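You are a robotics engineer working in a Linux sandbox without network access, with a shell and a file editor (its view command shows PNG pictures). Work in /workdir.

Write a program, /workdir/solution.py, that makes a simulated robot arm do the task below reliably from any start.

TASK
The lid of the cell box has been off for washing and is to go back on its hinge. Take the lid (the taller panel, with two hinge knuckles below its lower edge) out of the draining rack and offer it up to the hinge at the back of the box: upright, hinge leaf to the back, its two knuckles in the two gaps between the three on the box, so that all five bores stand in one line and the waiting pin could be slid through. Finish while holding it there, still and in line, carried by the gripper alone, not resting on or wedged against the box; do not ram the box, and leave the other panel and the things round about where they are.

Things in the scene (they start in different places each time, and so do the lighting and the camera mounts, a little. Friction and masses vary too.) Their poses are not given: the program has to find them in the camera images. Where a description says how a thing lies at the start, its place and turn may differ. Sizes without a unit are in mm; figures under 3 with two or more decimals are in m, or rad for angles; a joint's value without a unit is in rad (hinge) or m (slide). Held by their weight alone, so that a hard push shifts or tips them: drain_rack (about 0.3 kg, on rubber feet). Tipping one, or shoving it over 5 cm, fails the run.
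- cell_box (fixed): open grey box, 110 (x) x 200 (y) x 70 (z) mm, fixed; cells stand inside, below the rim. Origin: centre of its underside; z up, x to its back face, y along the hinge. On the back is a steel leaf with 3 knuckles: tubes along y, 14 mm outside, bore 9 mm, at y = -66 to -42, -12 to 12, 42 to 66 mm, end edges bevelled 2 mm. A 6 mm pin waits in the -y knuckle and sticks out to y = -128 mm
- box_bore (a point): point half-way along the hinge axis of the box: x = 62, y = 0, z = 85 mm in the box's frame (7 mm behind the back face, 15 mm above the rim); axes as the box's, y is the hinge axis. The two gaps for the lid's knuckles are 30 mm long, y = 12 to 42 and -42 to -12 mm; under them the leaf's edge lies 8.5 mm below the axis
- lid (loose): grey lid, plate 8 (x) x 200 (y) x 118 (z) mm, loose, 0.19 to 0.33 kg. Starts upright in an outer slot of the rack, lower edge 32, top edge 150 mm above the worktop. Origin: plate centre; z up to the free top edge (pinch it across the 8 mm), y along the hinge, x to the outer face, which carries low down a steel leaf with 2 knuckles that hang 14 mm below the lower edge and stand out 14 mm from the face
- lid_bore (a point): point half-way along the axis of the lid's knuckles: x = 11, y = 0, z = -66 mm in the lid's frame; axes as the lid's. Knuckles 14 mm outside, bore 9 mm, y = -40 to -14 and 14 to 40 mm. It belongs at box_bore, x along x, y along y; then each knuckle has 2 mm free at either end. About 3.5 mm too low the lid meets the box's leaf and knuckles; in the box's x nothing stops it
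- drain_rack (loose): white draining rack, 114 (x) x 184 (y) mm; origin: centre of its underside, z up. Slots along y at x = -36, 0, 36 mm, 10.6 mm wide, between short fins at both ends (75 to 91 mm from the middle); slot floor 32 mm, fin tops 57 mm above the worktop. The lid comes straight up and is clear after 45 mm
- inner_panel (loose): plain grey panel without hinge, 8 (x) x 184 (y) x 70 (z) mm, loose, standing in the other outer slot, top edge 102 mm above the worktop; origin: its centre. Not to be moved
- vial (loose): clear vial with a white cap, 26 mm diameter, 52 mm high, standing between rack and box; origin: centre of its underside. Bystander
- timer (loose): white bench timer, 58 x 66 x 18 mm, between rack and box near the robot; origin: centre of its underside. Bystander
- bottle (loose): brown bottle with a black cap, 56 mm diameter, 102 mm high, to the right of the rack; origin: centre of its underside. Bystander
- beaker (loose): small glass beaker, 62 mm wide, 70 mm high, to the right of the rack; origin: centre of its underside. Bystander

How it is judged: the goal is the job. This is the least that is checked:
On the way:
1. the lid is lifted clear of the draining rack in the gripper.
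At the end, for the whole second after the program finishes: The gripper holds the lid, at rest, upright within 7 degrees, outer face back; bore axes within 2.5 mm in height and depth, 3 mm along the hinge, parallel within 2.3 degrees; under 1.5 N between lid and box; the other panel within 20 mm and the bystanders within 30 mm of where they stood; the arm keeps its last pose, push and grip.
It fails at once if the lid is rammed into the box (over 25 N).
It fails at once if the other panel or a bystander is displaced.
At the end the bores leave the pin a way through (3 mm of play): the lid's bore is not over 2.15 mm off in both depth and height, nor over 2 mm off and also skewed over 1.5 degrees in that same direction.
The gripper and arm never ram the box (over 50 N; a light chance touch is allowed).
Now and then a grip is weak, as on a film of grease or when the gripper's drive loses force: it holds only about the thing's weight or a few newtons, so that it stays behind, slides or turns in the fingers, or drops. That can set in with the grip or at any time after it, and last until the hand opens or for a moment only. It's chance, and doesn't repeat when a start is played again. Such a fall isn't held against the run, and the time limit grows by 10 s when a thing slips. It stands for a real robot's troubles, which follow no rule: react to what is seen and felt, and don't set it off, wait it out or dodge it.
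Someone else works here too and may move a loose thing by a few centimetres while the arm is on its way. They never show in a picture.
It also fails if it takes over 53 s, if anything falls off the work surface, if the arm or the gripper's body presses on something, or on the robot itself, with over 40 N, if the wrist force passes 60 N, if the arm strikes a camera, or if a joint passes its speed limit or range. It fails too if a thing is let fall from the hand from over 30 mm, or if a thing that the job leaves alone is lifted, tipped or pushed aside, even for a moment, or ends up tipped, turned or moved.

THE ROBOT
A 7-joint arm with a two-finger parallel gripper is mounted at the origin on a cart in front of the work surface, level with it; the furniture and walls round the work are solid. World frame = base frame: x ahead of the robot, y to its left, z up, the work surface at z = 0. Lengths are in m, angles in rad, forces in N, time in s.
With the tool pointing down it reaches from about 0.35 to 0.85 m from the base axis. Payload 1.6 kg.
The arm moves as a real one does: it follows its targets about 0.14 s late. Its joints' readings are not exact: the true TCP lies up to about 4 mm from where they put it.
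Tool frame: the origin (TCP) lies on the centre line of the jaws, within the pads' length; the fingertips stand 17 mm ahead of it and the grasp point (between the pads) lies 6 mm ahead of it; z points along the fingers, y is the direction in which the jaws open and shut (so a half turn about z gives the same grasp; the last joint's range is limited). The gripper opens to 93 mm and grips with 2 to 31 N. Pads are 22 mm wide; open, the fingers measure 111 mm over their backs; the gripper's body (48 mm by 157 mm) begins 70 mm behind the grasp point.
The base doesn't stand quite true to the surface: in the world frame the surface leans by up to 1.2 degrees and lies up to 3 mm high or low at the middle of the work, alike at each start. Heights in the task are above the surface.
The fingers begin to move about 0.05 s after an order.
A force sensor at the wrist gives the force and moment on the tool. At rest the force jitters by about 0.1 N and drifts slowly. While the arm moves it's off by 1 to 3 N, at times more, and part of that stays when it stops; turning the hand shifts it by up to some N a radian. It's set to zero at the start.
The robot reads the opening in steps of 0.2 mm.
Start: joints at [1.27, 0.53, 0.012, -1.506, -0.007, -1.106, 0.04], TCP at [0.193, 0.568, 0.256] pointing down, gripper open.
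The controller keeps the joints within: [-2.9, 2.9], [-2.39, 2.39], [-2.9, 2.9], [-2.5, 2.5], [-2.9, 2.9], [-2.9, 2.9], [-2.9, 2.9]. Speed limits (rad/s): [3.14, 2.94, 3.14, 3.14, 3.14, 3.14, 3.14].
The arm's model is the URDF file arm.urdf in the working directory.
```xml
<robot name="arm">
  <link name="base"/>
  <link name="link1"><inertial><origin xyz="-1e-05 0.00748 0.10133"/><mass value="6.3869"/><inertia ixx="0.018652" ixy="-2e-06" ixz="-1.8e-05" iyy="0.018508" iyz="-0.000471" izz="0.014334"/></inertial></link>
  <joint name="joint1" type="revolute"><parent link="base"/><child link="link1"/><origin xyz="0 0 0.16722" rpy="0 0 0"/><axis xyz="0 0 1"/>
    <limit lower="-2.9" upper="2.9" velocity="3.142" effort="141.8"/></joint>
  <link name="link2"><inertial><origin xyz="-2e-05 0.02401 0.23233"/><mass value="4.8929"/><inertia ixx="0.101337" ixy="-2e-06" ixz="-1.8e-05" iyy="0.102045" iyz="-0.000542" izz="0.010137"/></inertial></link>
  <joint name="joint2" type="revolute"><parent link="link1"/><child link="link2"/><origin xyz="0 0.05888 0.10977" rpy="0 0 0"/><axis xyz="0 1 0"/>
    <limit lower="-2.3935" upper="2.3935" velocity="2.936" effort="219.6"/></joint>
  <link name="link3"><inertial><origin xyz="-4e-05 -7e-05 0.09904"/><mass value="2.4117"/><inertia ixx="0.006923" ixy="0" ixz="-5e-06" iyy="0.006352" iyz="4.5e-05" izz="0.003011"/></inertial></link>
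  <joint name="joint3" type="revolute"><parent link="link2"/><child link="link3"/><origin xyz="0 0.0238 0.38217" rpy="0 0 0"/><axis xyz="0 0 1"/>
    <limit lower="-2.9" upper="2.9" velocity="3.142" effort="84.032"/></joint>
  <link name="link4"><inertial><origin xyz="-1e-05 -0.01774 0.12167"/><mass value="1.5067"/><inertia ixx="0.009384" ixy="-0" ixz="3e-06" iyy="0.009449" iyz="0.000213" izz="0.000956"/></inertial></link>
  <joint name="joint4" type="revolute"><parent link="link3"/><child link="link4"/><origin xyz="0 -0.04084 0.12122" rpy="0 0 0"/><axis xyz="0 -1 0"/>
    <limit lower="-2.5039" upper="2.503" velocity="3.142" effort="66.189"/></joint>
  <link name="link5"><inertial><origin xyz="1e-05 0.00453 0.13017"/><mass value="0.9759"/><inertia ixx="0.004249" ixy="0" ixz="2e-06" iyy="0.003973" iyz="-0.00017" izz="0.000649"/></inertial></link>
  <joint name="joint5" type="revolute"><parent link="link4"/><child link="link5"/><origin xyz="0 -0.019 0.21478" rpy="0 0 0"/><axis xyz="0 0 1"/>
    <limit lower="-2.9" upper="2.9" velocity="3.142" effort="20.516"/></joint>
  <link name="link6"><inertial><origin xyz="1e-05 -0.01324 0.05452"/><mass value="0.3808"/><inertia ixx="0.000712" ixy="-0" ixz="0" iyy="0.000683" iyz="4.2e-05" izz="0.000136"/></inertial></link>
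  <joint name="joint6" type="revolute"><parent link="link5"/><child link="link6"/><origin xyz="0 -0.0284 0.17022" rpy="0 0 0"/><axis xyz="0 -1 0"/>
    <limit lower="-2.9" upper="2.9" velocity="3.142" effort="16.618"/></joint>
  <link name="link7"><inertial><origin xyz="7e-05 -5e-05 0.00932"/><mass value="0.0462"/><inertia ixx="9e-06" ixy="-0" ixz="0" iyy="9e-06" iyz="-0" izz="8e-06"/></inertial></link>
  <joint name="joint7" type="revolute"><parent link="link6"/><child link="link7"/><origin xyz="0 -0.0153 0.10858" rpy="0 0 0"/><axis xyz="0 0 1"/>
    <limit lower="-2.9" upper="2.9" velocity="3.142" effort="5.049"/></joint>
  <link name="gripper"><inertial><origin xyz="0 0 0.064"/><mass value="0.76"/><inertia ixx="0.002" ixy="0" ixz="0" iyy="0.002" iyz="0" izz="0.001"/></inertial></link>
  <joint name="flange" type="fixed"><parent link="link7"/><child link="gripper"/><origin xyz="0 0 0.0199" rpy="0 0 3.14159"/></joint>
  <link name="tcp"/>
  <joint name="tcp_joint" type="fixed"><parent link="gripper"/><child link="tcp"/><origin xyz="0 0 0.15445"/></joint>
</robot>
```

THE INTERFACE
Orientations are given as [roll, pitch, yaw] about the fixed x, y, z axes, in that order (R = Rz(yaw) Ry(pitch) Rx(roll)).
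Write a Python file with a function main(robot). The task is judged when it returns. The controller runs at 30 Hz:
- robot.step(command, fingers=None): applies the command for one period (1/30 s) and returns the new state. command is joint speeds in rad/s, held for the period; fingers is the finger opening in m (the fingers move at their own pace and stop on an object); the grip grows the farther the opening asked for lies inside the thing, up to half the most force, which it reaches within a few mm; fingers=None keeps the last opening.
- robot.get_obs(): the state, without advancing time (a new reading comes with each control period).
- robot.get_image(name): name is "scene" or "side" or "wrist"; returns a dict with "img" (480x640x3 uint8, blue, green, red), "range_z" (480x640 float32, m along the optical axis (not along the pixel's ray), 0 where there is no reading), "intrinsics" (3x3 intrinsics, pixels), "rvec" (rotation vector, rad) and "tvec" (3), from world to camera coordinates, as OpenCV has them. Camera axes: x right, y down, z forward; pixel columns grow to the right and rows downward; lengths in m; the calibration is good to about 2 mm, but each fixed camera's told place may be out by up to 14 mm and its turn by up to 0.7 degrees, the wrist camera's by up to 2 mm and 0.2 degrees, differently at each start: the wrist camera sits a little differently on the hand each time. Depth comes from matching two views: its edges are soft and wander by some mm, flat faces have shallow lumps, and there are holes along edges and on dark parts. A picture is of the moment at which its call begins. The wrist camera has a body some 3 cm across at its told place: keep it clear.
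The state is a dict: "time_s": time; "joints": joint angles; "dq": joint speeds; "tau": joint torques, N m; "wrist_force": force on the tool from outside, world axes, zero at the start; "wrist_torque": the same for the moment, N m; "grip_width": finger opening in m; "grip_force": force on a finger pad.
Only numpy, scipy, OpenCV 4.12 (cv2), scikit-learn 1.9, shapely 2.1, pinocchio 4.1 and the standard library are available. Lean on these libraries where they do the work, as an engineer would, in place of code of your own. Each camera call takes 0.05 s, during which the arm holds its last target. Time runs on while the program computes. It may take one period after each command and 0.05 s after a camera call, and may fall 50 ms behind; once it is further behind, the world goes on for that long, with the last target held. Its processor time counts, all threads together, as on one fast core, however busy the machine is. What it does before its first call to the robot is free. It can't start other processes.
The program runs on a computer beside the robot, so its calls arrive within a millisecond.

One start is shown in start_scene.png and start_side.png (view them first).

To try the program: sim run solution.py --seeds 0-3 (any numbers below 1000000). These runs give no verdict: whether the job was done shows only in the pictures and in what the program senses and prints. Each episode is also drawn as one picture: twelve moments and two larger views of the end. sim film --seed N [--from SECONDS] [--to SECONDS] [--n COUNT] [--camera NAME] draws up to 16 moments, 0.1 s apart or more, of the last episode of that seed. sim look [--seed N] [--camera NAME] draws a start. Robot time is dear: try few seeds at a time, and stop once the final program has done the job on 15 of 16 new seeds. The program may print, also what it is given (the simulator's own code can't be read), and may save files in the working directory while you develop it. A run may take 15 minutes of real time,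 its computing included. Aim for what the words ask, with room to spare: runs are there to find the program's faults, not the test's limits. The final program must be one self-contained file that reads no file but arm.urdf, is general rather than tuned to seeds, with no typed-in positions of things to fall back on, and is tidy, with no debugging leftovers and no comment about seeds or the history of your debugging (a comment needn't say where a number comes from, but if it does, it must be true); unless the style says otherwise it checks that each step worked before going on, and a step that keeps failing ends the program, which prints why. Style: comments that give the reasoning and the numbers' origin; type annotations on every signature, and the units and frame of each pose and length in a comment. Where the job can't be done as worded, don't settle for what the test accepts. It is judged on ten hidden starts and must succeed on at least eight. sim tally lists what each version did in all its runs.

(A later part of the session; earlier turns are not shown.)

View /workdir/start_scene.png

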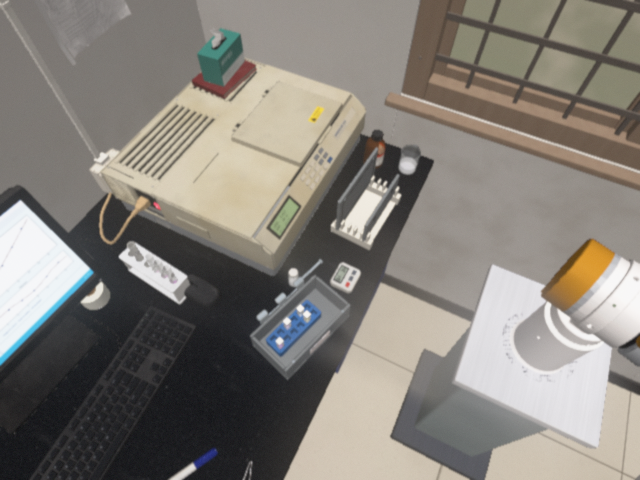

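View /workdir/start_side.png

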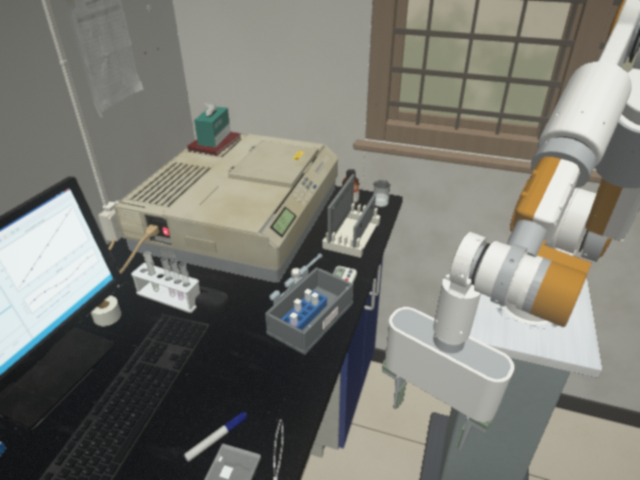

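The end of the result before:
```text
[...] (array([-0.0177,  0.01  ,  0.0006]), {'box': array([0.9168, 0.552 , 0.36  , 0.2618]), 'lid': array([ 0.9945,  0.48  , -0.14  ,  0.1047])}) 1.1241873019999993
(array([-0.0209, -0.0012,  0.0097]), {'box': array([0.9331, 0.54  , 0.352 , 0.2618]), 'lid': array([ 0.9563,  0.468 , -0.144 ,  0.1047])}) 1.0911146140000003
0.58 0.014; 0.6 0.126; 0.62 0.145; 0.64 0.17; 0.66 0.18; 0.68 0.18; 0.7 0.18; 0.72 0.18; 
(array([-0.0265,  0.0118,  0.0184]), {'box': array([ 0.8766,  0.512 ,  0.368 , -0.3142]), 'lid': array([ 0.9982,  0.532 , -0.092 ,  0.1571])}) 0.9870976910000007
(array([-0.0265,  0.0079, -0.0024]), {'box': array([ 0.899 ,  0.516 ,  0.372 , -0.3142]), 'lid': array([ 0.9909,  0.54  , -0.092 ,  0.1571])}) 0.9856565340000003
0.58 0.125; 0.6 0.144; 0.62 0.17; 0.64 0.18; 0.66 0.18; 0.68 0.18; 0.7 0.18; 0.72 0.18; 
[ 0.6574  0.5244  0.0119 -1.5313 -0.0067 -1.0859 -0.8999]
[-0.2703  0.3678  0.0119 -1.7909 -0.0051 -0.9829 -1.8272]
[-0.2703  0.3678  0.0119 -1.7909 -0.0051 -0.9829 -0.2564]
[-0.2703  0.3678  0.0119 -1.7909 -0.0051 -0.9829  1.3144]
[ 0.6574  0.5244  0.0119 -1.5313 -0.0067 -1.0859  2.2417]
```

```bash
cd /workdir; cat dev/base.py > dev/e1.py; cat >> dev/e1.py <<'E'
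def main(robot):
    a=Arm(robot);im=a.snap('scene','scene');c,o=coarse(im);print(c,o)
    b=o['box'];l=o['lid']
    ex=np.array([np.cos(b[3]),np.sin(b[3]),0]);ey=np.array([-ex[1],ex[0],0])
    B=np.array([b[1],b[2],0])+.062*ex
    a.move(down(B+[0,0,.22],b[3]+np.pi/2),2);a.wait(.5);a.snap('box22')
    a.move(down(B+[0,0,.14],b[3]+np.pi/2),1);a.wait(.5);a.snap('box14')
    a.move(down(B+[0,0,.25],b[3]+np.pi/2),1)
    L=np.array([l[1],l[2],0])
    a.move(down(L+[0,0,.25],l[3]+np.pi/2),2);a.wait(.5);a.snap('lid25')
    a.move(down(L+[0,0,.19],l[3]+np.pi/2),1);a.wait(.5);im=a.snap('lid19')
    P=cloud(im);k=(np.linalg.norm(P[:,:2]-L[:2],axis=1)<.12)&(P[:,2]>.125)&(P[:,2]<.165)&(abs((P-L)@[np.cos(l[3]),np.sin(l[3]),0])<.025)
    Q=P[k];m=Q.mean(0);v=np.linalg.svd(Q[:,:2]-m[:2],full_matrices=False)[2][0];v*=np.sign(v[1]);yaw=np.arctan2(v[1],v[0])
    s=(Q[:,:2]-m[:2])@v;top=np.median(Q[:,2]);print(m,yaw,s.min(),s.max(),top)
    G=np.r_[m[:2]+v*(v@(L[:2]-m[:2])),top-.012]
    a.move(down(G+[0,0,.04],yaw),.6,.04);a.move(down(G,yaw),.8);a.wait(.3);a.snap('pre');a.wait(.8,0.0);a.snap('grip');print(a.o)
    a.move(down(G+[0,0,.14],yaw),1.5);a.wait(.5);a.snap('lift');a.snap('lift','scene');print(a.o)
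    a.move(down(B+[0,0,.28],b[3]+np.pi/2),2.5);a.wait(.5);a.snap('over');a.snap('over','scene');a.snap('over','side');print(a.o)
    a.move(down(B+[0,0,.225],b[3]+np.pi/2),1);a.wait(.5);a.snap('near');a.snap('near','scene');a.snap('near','side');print(a.o)
    pickle.dump((a.ims,a.log),open(f"dev/e1_{int(b[1]*1000)}_{int(l[1]*1000)}.pkl","wb"))
E
sim run dev/e1.py --seeds 0-2; ls dev pics
```

```text
seed 0: ran (20.54 s, 0.49 s of it while the program computed)
  peaks (forces smoothed over 0.04 s; joint_speed as a share of its limit): {'wrist_N': 3.45, 'joint_speed': 0.36}
  printed:
    [-0.02652611  0.0117859   0.01839952] {'box': array([ 0.87664044,  0.512     ,  0.368     , -0.31415927]), 'lid': array([ 0.99818182,  0.532     , -0.092     ,  0.15707963])}
    [ 0.54415156 -0.07014245  0.14945031] 1.711821836604794 -0.11747946582012488 0.08162844318302862 0.15252676696906503
    {'time_s': 12.2917, 'joints': array([-0.13330746,  0.58857   ,  0.01182777, -1.76439542, -0.0096725 ,
           -0.78805999, -1.82869059]), 'dq': array([ 1.89584446e-04,  5.91864979e-04,  5.63636740e-05, -2.30185002e-04,
            1.65711811e-04,  3.92398599e-06,  1.10527319e-04]), 'tau': array([  1.89222258, -30.78930523,  -0.94642608,   6.22862863,
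            -0.52185466,   0.31140913,   0.07090629]), 'wrist_force': array([-1.40100412, -0.214319  ,  0.85483454]), 'wrist_torque': array([-0.05102755,  0.19853825, -0.00035446]), 'grip_force': 15.471065640449524, 'grip_width': 0.007956}
    {'time_s': 14.3417, 'joints': array([-0.13330454,  0.42586869,  0.01182546, -1.60638873, -0.00562962,
           -1.10892386, -1.83204068]), 'dq': array([ 3.91289988e-05, -2.30987823e-03,  2.72055353e-04,  8.95652441e-04,
           -1.39332772e-04, -1.25449412e-04,  4.90759457e-04]), 'tau': array([ -0.09571394, -28.55546359,  -0.84013347,  10.67749074,
            -0.24276343,  -0.19537827,  -0.07943021]), 'wrist_force': array([-0.98349008,  0.08442798, -2.78674965]), 'wrist_torque': array([-0.00310818,  0.03206767,  0.00199246]), 'grip_force': 15.47513097524643, 'grip_width': 0.007956}
    {'time_s': 17.4417, 'joints': array([ 0.57293417,  0.64012661,  0.01185858, -1.23883968, -0.00757176,
           -1.26179402, -0.67165547]), 'dq': array([ 1.10265432e-03,  1.59682702e-03, -5.24252764e-05,  1.30518114e-03,
           -1.12177319e-04, -4.33848832e-04,  2.80291924e-04]), 'tau': array([  1.36138727, -32.91980303,  -1.75435471,  11.24321942,
            -0.87174402,  -0.18245507,   0.06669515]), 'wrist_force': array([-0.1285967 , -0.17541049, -2.92176117]), 'wrist_torque': array([-0.00592661,  0.01940861, -0.00026403]), 'grip_force': 15.474863648414612, 'grip_width': 0.007956}
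    {'time_s': 19.0917, 'joints': array([ 0.57312818,  0.68129127,  0.01186329, -1.3153606 , -0.00839901,
           -1.14398572, -0.6710117 ]), 'dq': array([ 4.16746846e-04,  1.06995760e-05, -2.12601709e-04,  2.04658093e-04,
           -2.83432903e-04, -8.94974962e-04,  2.44489575e-04]), 'tau': array([ -0.05018577, -35.92914048,  -2.31516068,   8.85476009,
            -0.83318194,   0.24907474,   0.0565027 ]), 'wrist_force': array([-0.15757897, -0.08568749, -2.90443148]), 'wrist_torque': array([ 0.00137713,  0.01135387, -0.00194185]), 'grip_force': 15.474946796894073, 'grip_width': 0.007956}
seed 1: ran (20.52 s, 0.47 s of it while the program computed)
  peaks (forces smoothed over 0.04 s; joint_speed as a share of its limit): {'wrist_N': 4.05, 'joint_speed': 0.39}
  printed:
    [-0.01774268  0.00995072  0.00059592] {'box': array([0.91683501, 0.552     , 0.36      , 0.26179939]), 'lid': array([ 0.99448532,  0.48      , -0.14      ,  0.10471976])}
    [ 0.4721207  -0.11815461  0.15247286] 1.6641320239476962 -0.1126701083270791 0.0812696453020117 0.15379581837048872
    {'time_s': 12.2667, 'joints': array([-0.25474628,  0.50277172,  0.01183249, -1.93114258, -0.00905687,
           -0.70655679, -1.9015634 ]), 'dq': array([ 7.56132176e-05, -2.84340094e-04,  1.38282978e-04,  1.47757336e-04,
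            5.35444522e-05,  6.50711387e-04, -2.96637466e-04]), 'tau': array([-4.12607581e-01, -2.73526137e+01, -7.78594851e-01,  5.50164608e+00,
           -5.50531785e-01,  1.25204858e-02,  6.41780707e-02]), 'wrist_force': array([0.21203521, 0.24879294, 0.02378029]), 'wrist_torque': array([-0.00986032,  0.05373468, -0.01005552]), 'grip_force': 15.497970879077911, 'grip_width': 0.007956}
    {'time_s': 14.3167, 'joints': array([-0.25494144,  0.31925992,  0.01182057, -1.76710396, -0.00443106,
           -1.05492718, -1.90574658]), 'dq': array([-0.0011922 , -0.00200001,  0.00052568,  0.00181519,  0.00056063,
           -0.00171165,  0.00018078]), 'tau': array([ -1.99680391, -24.09720573,  -0.59046712,  10.42106368,
            -0.2375558 ,  -0.1970671 ,  -0.04012928]), 'wrist_force': array([ 0.09118112,  0.33794241, -3.08253901]), 'wrist_torque': array([-0.0124902 ,  0.00570722, -0.00177663]), 'grip_force': 15.498400926589966, 'grip_width': 0.007956}
    {'time_s': 17.4167, 'joints': array([ 0.57442743,  0.7437278 ,  0.01187717, -1.04518825, -0.00833521,
           -1.35174681, -1.24745092]), 'dq': array([ 3.64431276e-04,  2.98383082e-03, -6.17898518e-04,  9.90947078e-04,
           -5.08397899e-04, -1.16103765e-05,  1.30273738e-04]), 'tau': array([  0.68494123, -36.65210143,  -2.0011758 ,  11.51617624,
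            -0.8509553 ,  -0.18255451,   0.05375946]), 'wrist_force': array([ 0.21850881,  0.58800526, -3.04369668]), 'wrist_torque': array([-0.00297383,  0.00087865, -0.00416679]), 'grip_force': 15.498446524143219, 'grip_width': 0.007956}
    {'time_s': 19.0667, 'joints': array([ 0.5744296 ,  0.77787542,  0.01188263, -1.12791517, -0.00900819,
           -1.23487242, -1.24687707]), 'dq': array([-0.00015518, -0.00016005, -0.00018078, -0.00089067,  0.0007725 ,
            0.00051433,  0.0004494 ]), 'tau': array([  0.2851477 , -39.24150279,  -2.67513243,   9.22051658,
            -0.81099205,   0.21659072,   0.06697202]), 'wrist_force': array([ 0.51718502,  0.40465949, -2.77836385]), 'wrist_torque': array([ 0.00050046,  0.00503378, -0.00160493]), 'grip_force': 15.49843043088913, 'grip_width': 0.007956}
seed 2: ran (20.68 s, 0.63 s of it while the program computed)
  peaks (forces smoothed over 0.04 s; joint_speed as a share of its limit): {'wrist_N': 3.51, 'joint_speed': 0.28}
  printed:
    [-0.01844523  0.01359484 -0.00378995] {'box': array([ 0.90526104,  0.58      ,  0.344     , -0.20943951]), 'lid': array([ 0.99272728,  0.54      ,  0.024     , -0.15707963])}
    [0.54856614 0.03817043 0.15101731] 1.4380922338007698 -0.1137255536251689 0.07563556798943256 0.15246750178670612
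    {'time_s': 12.4333, 'joints': array([ 0.07212548,  0.57829734,  0.01182549, -1.78541521, -0.00940218,
           -0.77730029, -1.34927073]), 'dq': array([ 3.12236050e-04, -6.24992817e-06, -1.76612034e-04,  3.26613223e-04,
           -6.33539749e-05, -1.09748710e-03,  2.44260403e-04]), 'tau': array([ -0.80758999, -30.42822304,  -0.72656118,   6.12254331,
            -0.58231305,   0.30438604,   0.06080929]), 'wrist_force': array([-0.66276133,  0.08305211,  1.11234758]), 'wrist_torque': array([ 0.07568482,  0.16913302, -0.00636388]), 'grip_force': 15.445703566074371, 'grip_width': 0.007956}
    {'time_s': 14.4833, 'joints': array([ 0.07212054,  0.41304946,  0.01181169, -1.62705643, -0.00550027,
           -1.1010761 , -1.35272211]), 'dq': array([-7.56703405e-05, -2.18017044e-03, -1.67649544e-04,  7.48680979e-04,
           -2.58109794e-04,  7.96045711e-04, -2.30059074e-04]), 'tau': array([ -1.26758486, -28.10340307,  -0.47347112,  10.67596745,
            -0.29735806,  -0.1923333 ,  -0.05393779]), 'wrist_force': array([-0.15345187,  0.07580647, -3.06677401]), 'wrist_torque': array([0.02343746, 0.00434397, 0.00364158]), 'grip_force': 15.450645089149475, 'grip_width': 0.007956}
    {'time_s': 17.5833, 'joints': array([ 0.50036689,  0.75057203,  0.01191114, -1.0323639 , -0.00838966,
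           -1.35784178, -0.85038437]), 'dq': array([ 5.52766158e-04,  1.88125062e-03, -2.79264014e-04,  7.40491298e-04,
            1.63847906e-04,  1.91118645e-04, -8.63199797e-05]), 'tau': array([  1.33435081, -36.84775885,  -1.82678174,  11.56194184,
            -0.94399631,  -0.19854714,   0.07315982]), 'wrist_force': array([-0.0875094 , -0.18461674, -2.98218417]), 'wrist_torque': array([0.03166773, 0.00019635, 0.00440768]), 'grip_force': 15.45059859752655, 'grip_width': 0.007956}
    {'time_s': 19.2333, 'joints': array([ 0.50047744,  0.78403335,  0.01191307, -1.1157485 , -0.00904443,
           -1.24088163, -0.8498304 ]), 'dq': array([-0.00030097,  0.00067933, -0.00034344,  0.00018874, -0.00042711,
           -0.00018587, -0.00097333]), 'tau': array([ -0.95899239, -39.46326154,  -2.78680914,   9.26284728,
            -0.85245374,   0.22792268,   0.05270929]), 'wrist_force': array([ 0.05459744,  0.03499208, -2.9557455 ]), 'wrist_torque': array([2.49690720e-02, 2.56097864e-05, 5.11683428e-03]), 'grip_force': 15.450612902641296, 'grip_width': 0.007956}
seed 0 drawn, picture: /workdir/pics/film_7_0.png
seed 1 drawn, picture: /workdir/pics/film_7_1.png
seed 2 drawn, picture: /workdir/pics/film_7_2.png
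3 run
dev:
a.png
b.png
base.py
e1.py
e1_512_532.pkl
e1_552_480.pkl
e1_580_540.pkl
g0_20037678.pkl
g0_20037679.pkl
g0_20037896.pkl
g0_20037899.pkl
grab0.py
t1.py
v0.py

pics:
film_7_0.png
film_7_1.png
film_7_2.png
look_1.png
```

```bash
cd /workdir; cat > dev/v1.py <<'E'
exec(open('dev/base.py').read())
import sys
def sheet(f,tags,out,depth=True):
    ims,log=pickle.load(open(f,'rb'));rows=[]
    for t in tags:
        im=[i for i in ims if i['tag']==t and i['cam']=='wrist'][0]
        z=im['range_z'];d=cv2.applyColorMap(np.clip((z-.1)/.35*255,0,255).astype(np.uint8),cv2.COLORMAP_TURBO);d[z==0]=0
        rows.append(np.hstack([im['img'],d]))
    cv2.imwrite(out,np.vstack(rows))
sheet('dev/e1_512_532.pkl',['box22','box14','lid25'],'dev/a.png')
sheet('dev/e1_512_532.pkl',['lid19','lift','near'],'dev/b.png')
sheet('dev/e1_552_480.pkl',['lid25','lift','near'],'dev/c.png')
E
python3 dev/v1.py
```

View /workdir/dev/a.png

View /workdir/dev/b.png

View /workdir/dev/c.png

View /workdir/pics/film_7_0.png

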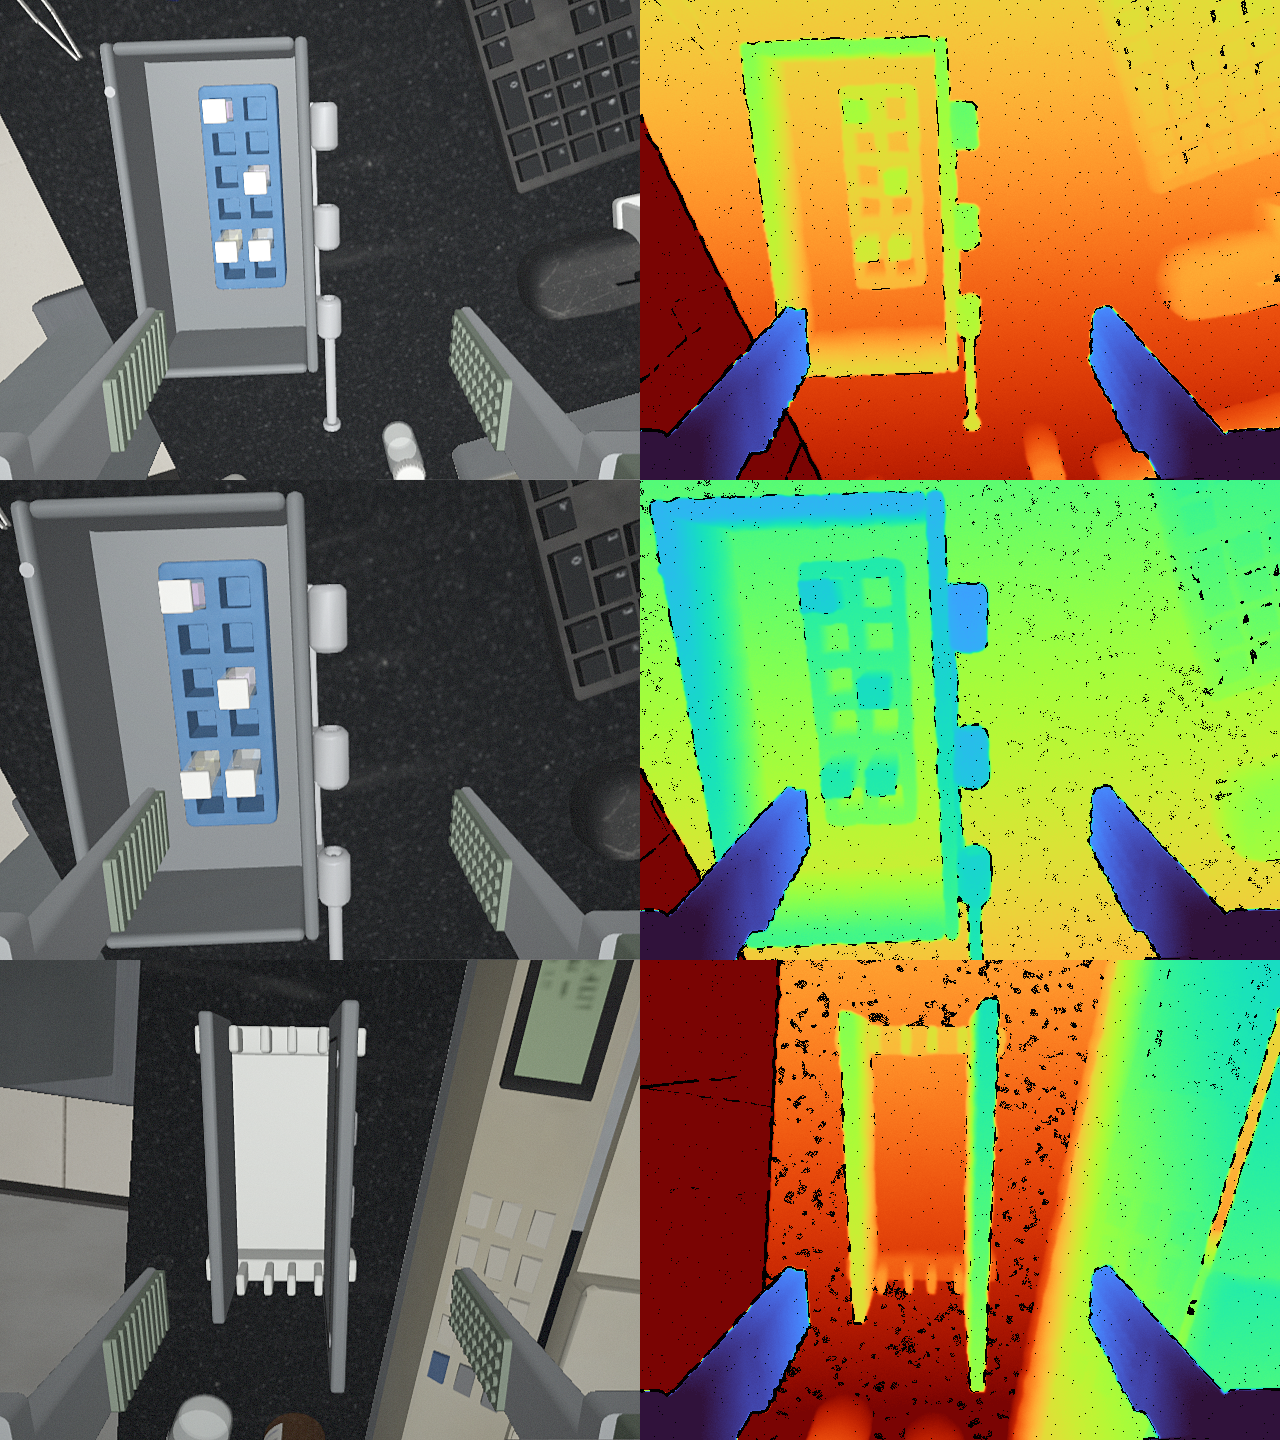

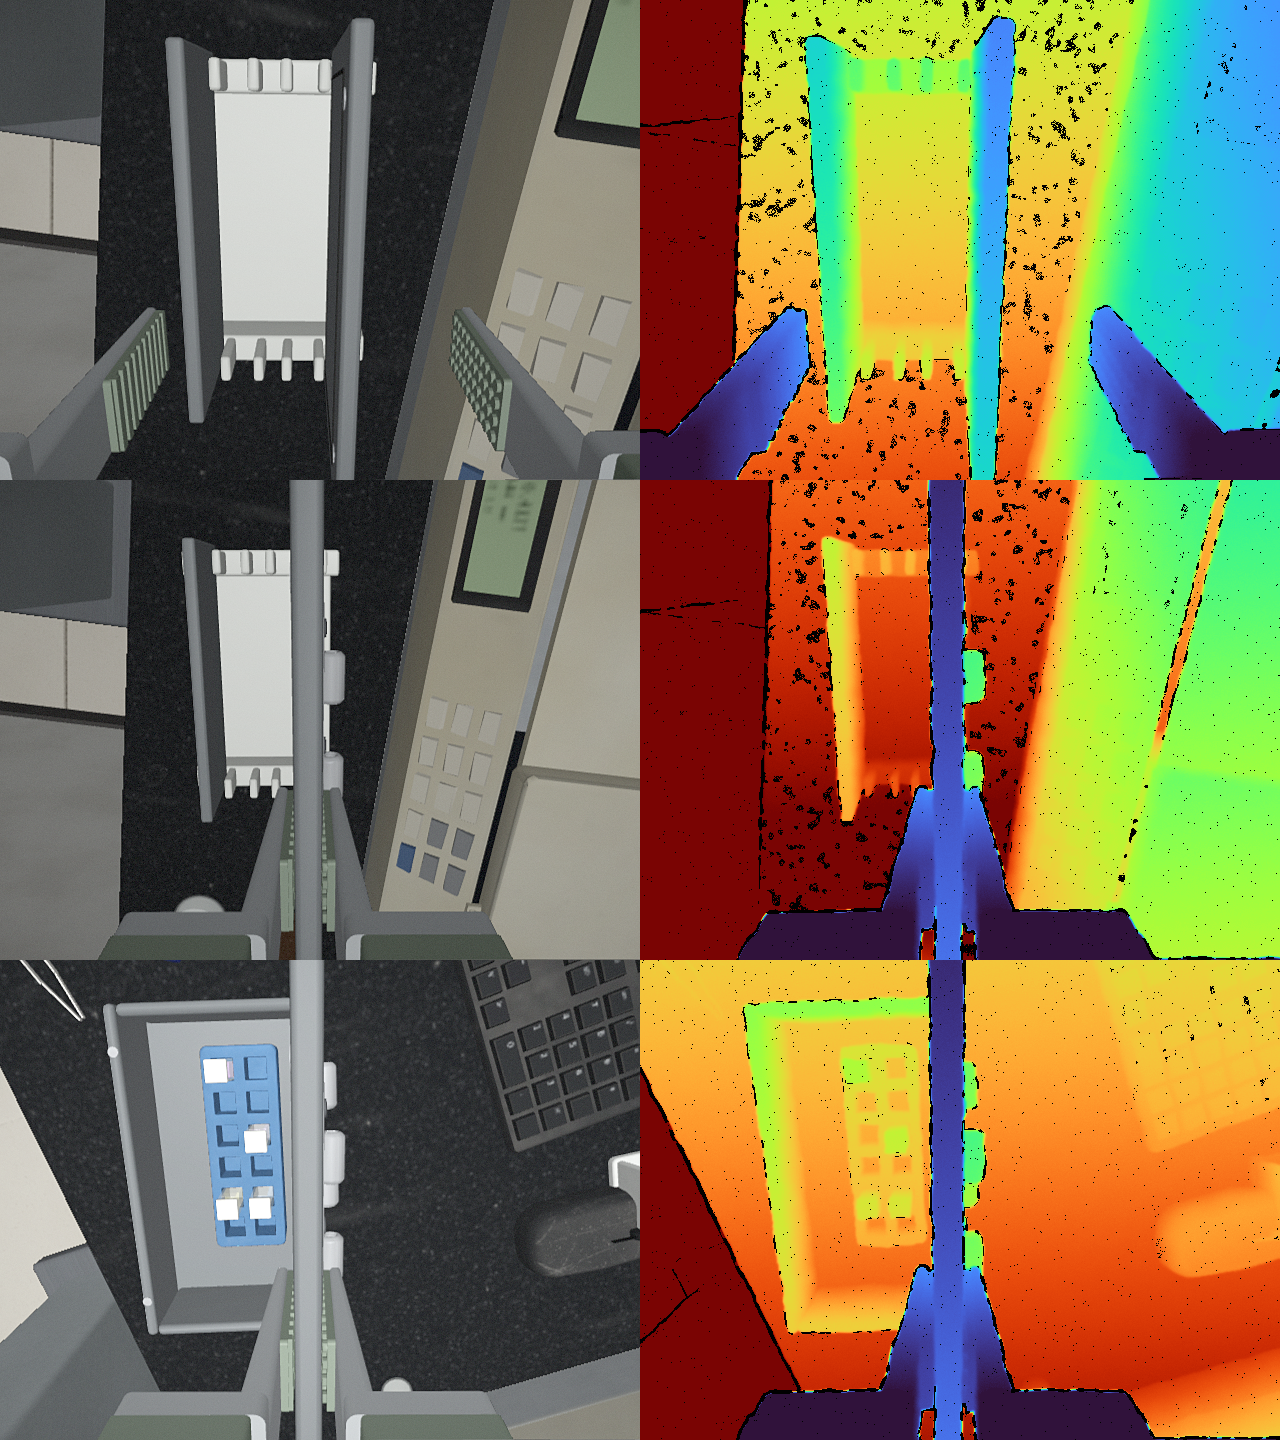

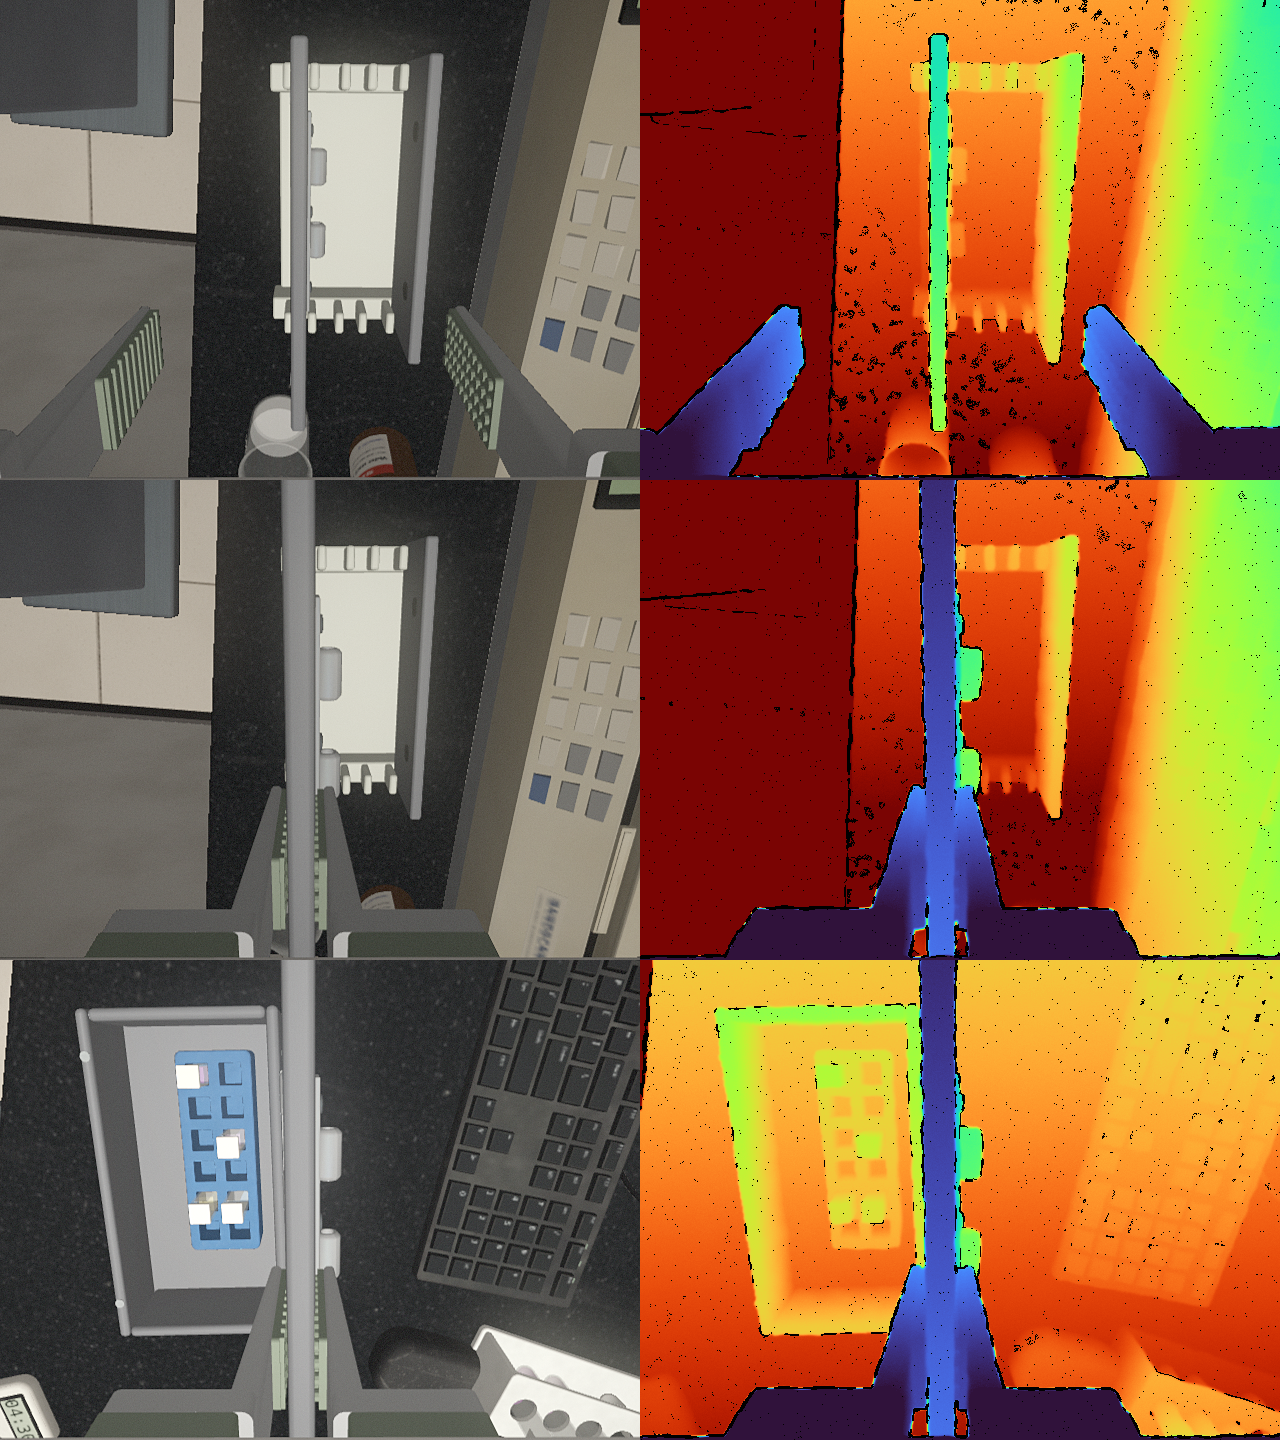

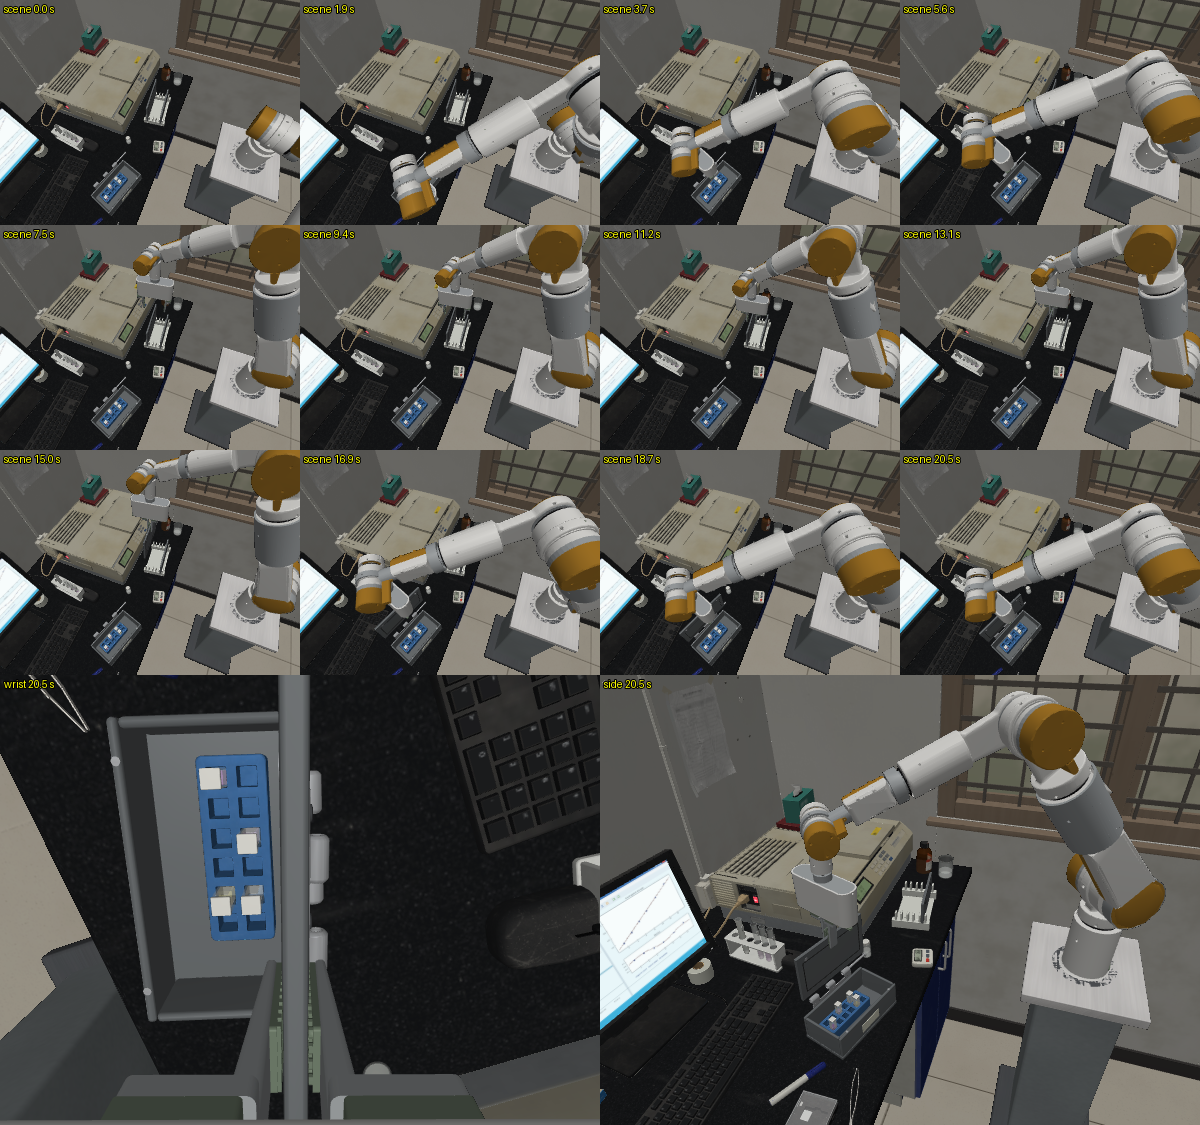

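```bash
cd /workdir; cat > dev/v2.py <<'E'
exec(open('dev/base.py').read())
import glob
rows=[]
for f in sorted(glob.glob('dev/e1_*.pkl')):
    ims,log=pickle.load(open(f,'rb'));row=[]
    for t in ['box22','lift','near']:
        im=[i for i in ims if i['tag']==t and i['cam']=='wrist'][0]
        z=im['range_z'];d=cv2.applyColorMap(np.clip((z-.22)/.09*255,0,255).astype(np.uint8),cv2.COLORMAP_TURBO);d[z==0]=0
        for x in(im['img'],d):row.append(cv2.resize(x[80:350,280:370],None,fx=3,fy=3,interpolation=cv2.INTER_NEAREST))
    rows.append(np.hstack(row))
cv2.imwrite('dev/a.png',np.vstack(rows[:2]))
E
python3 dev/v2.py; python3 -c "import matplotlib; print(matplotlib.__version__)"
```

View /workdir/dev/a.png

```text
Traceback (most recent call last):
  File "<string>", line 1, in <module>
    import matplotlib; print(matplotlib.__version__)
    ^^^^^^^^^^^^^^^^^
ModuleNotFoundError: No module named 'matplotlib'
```

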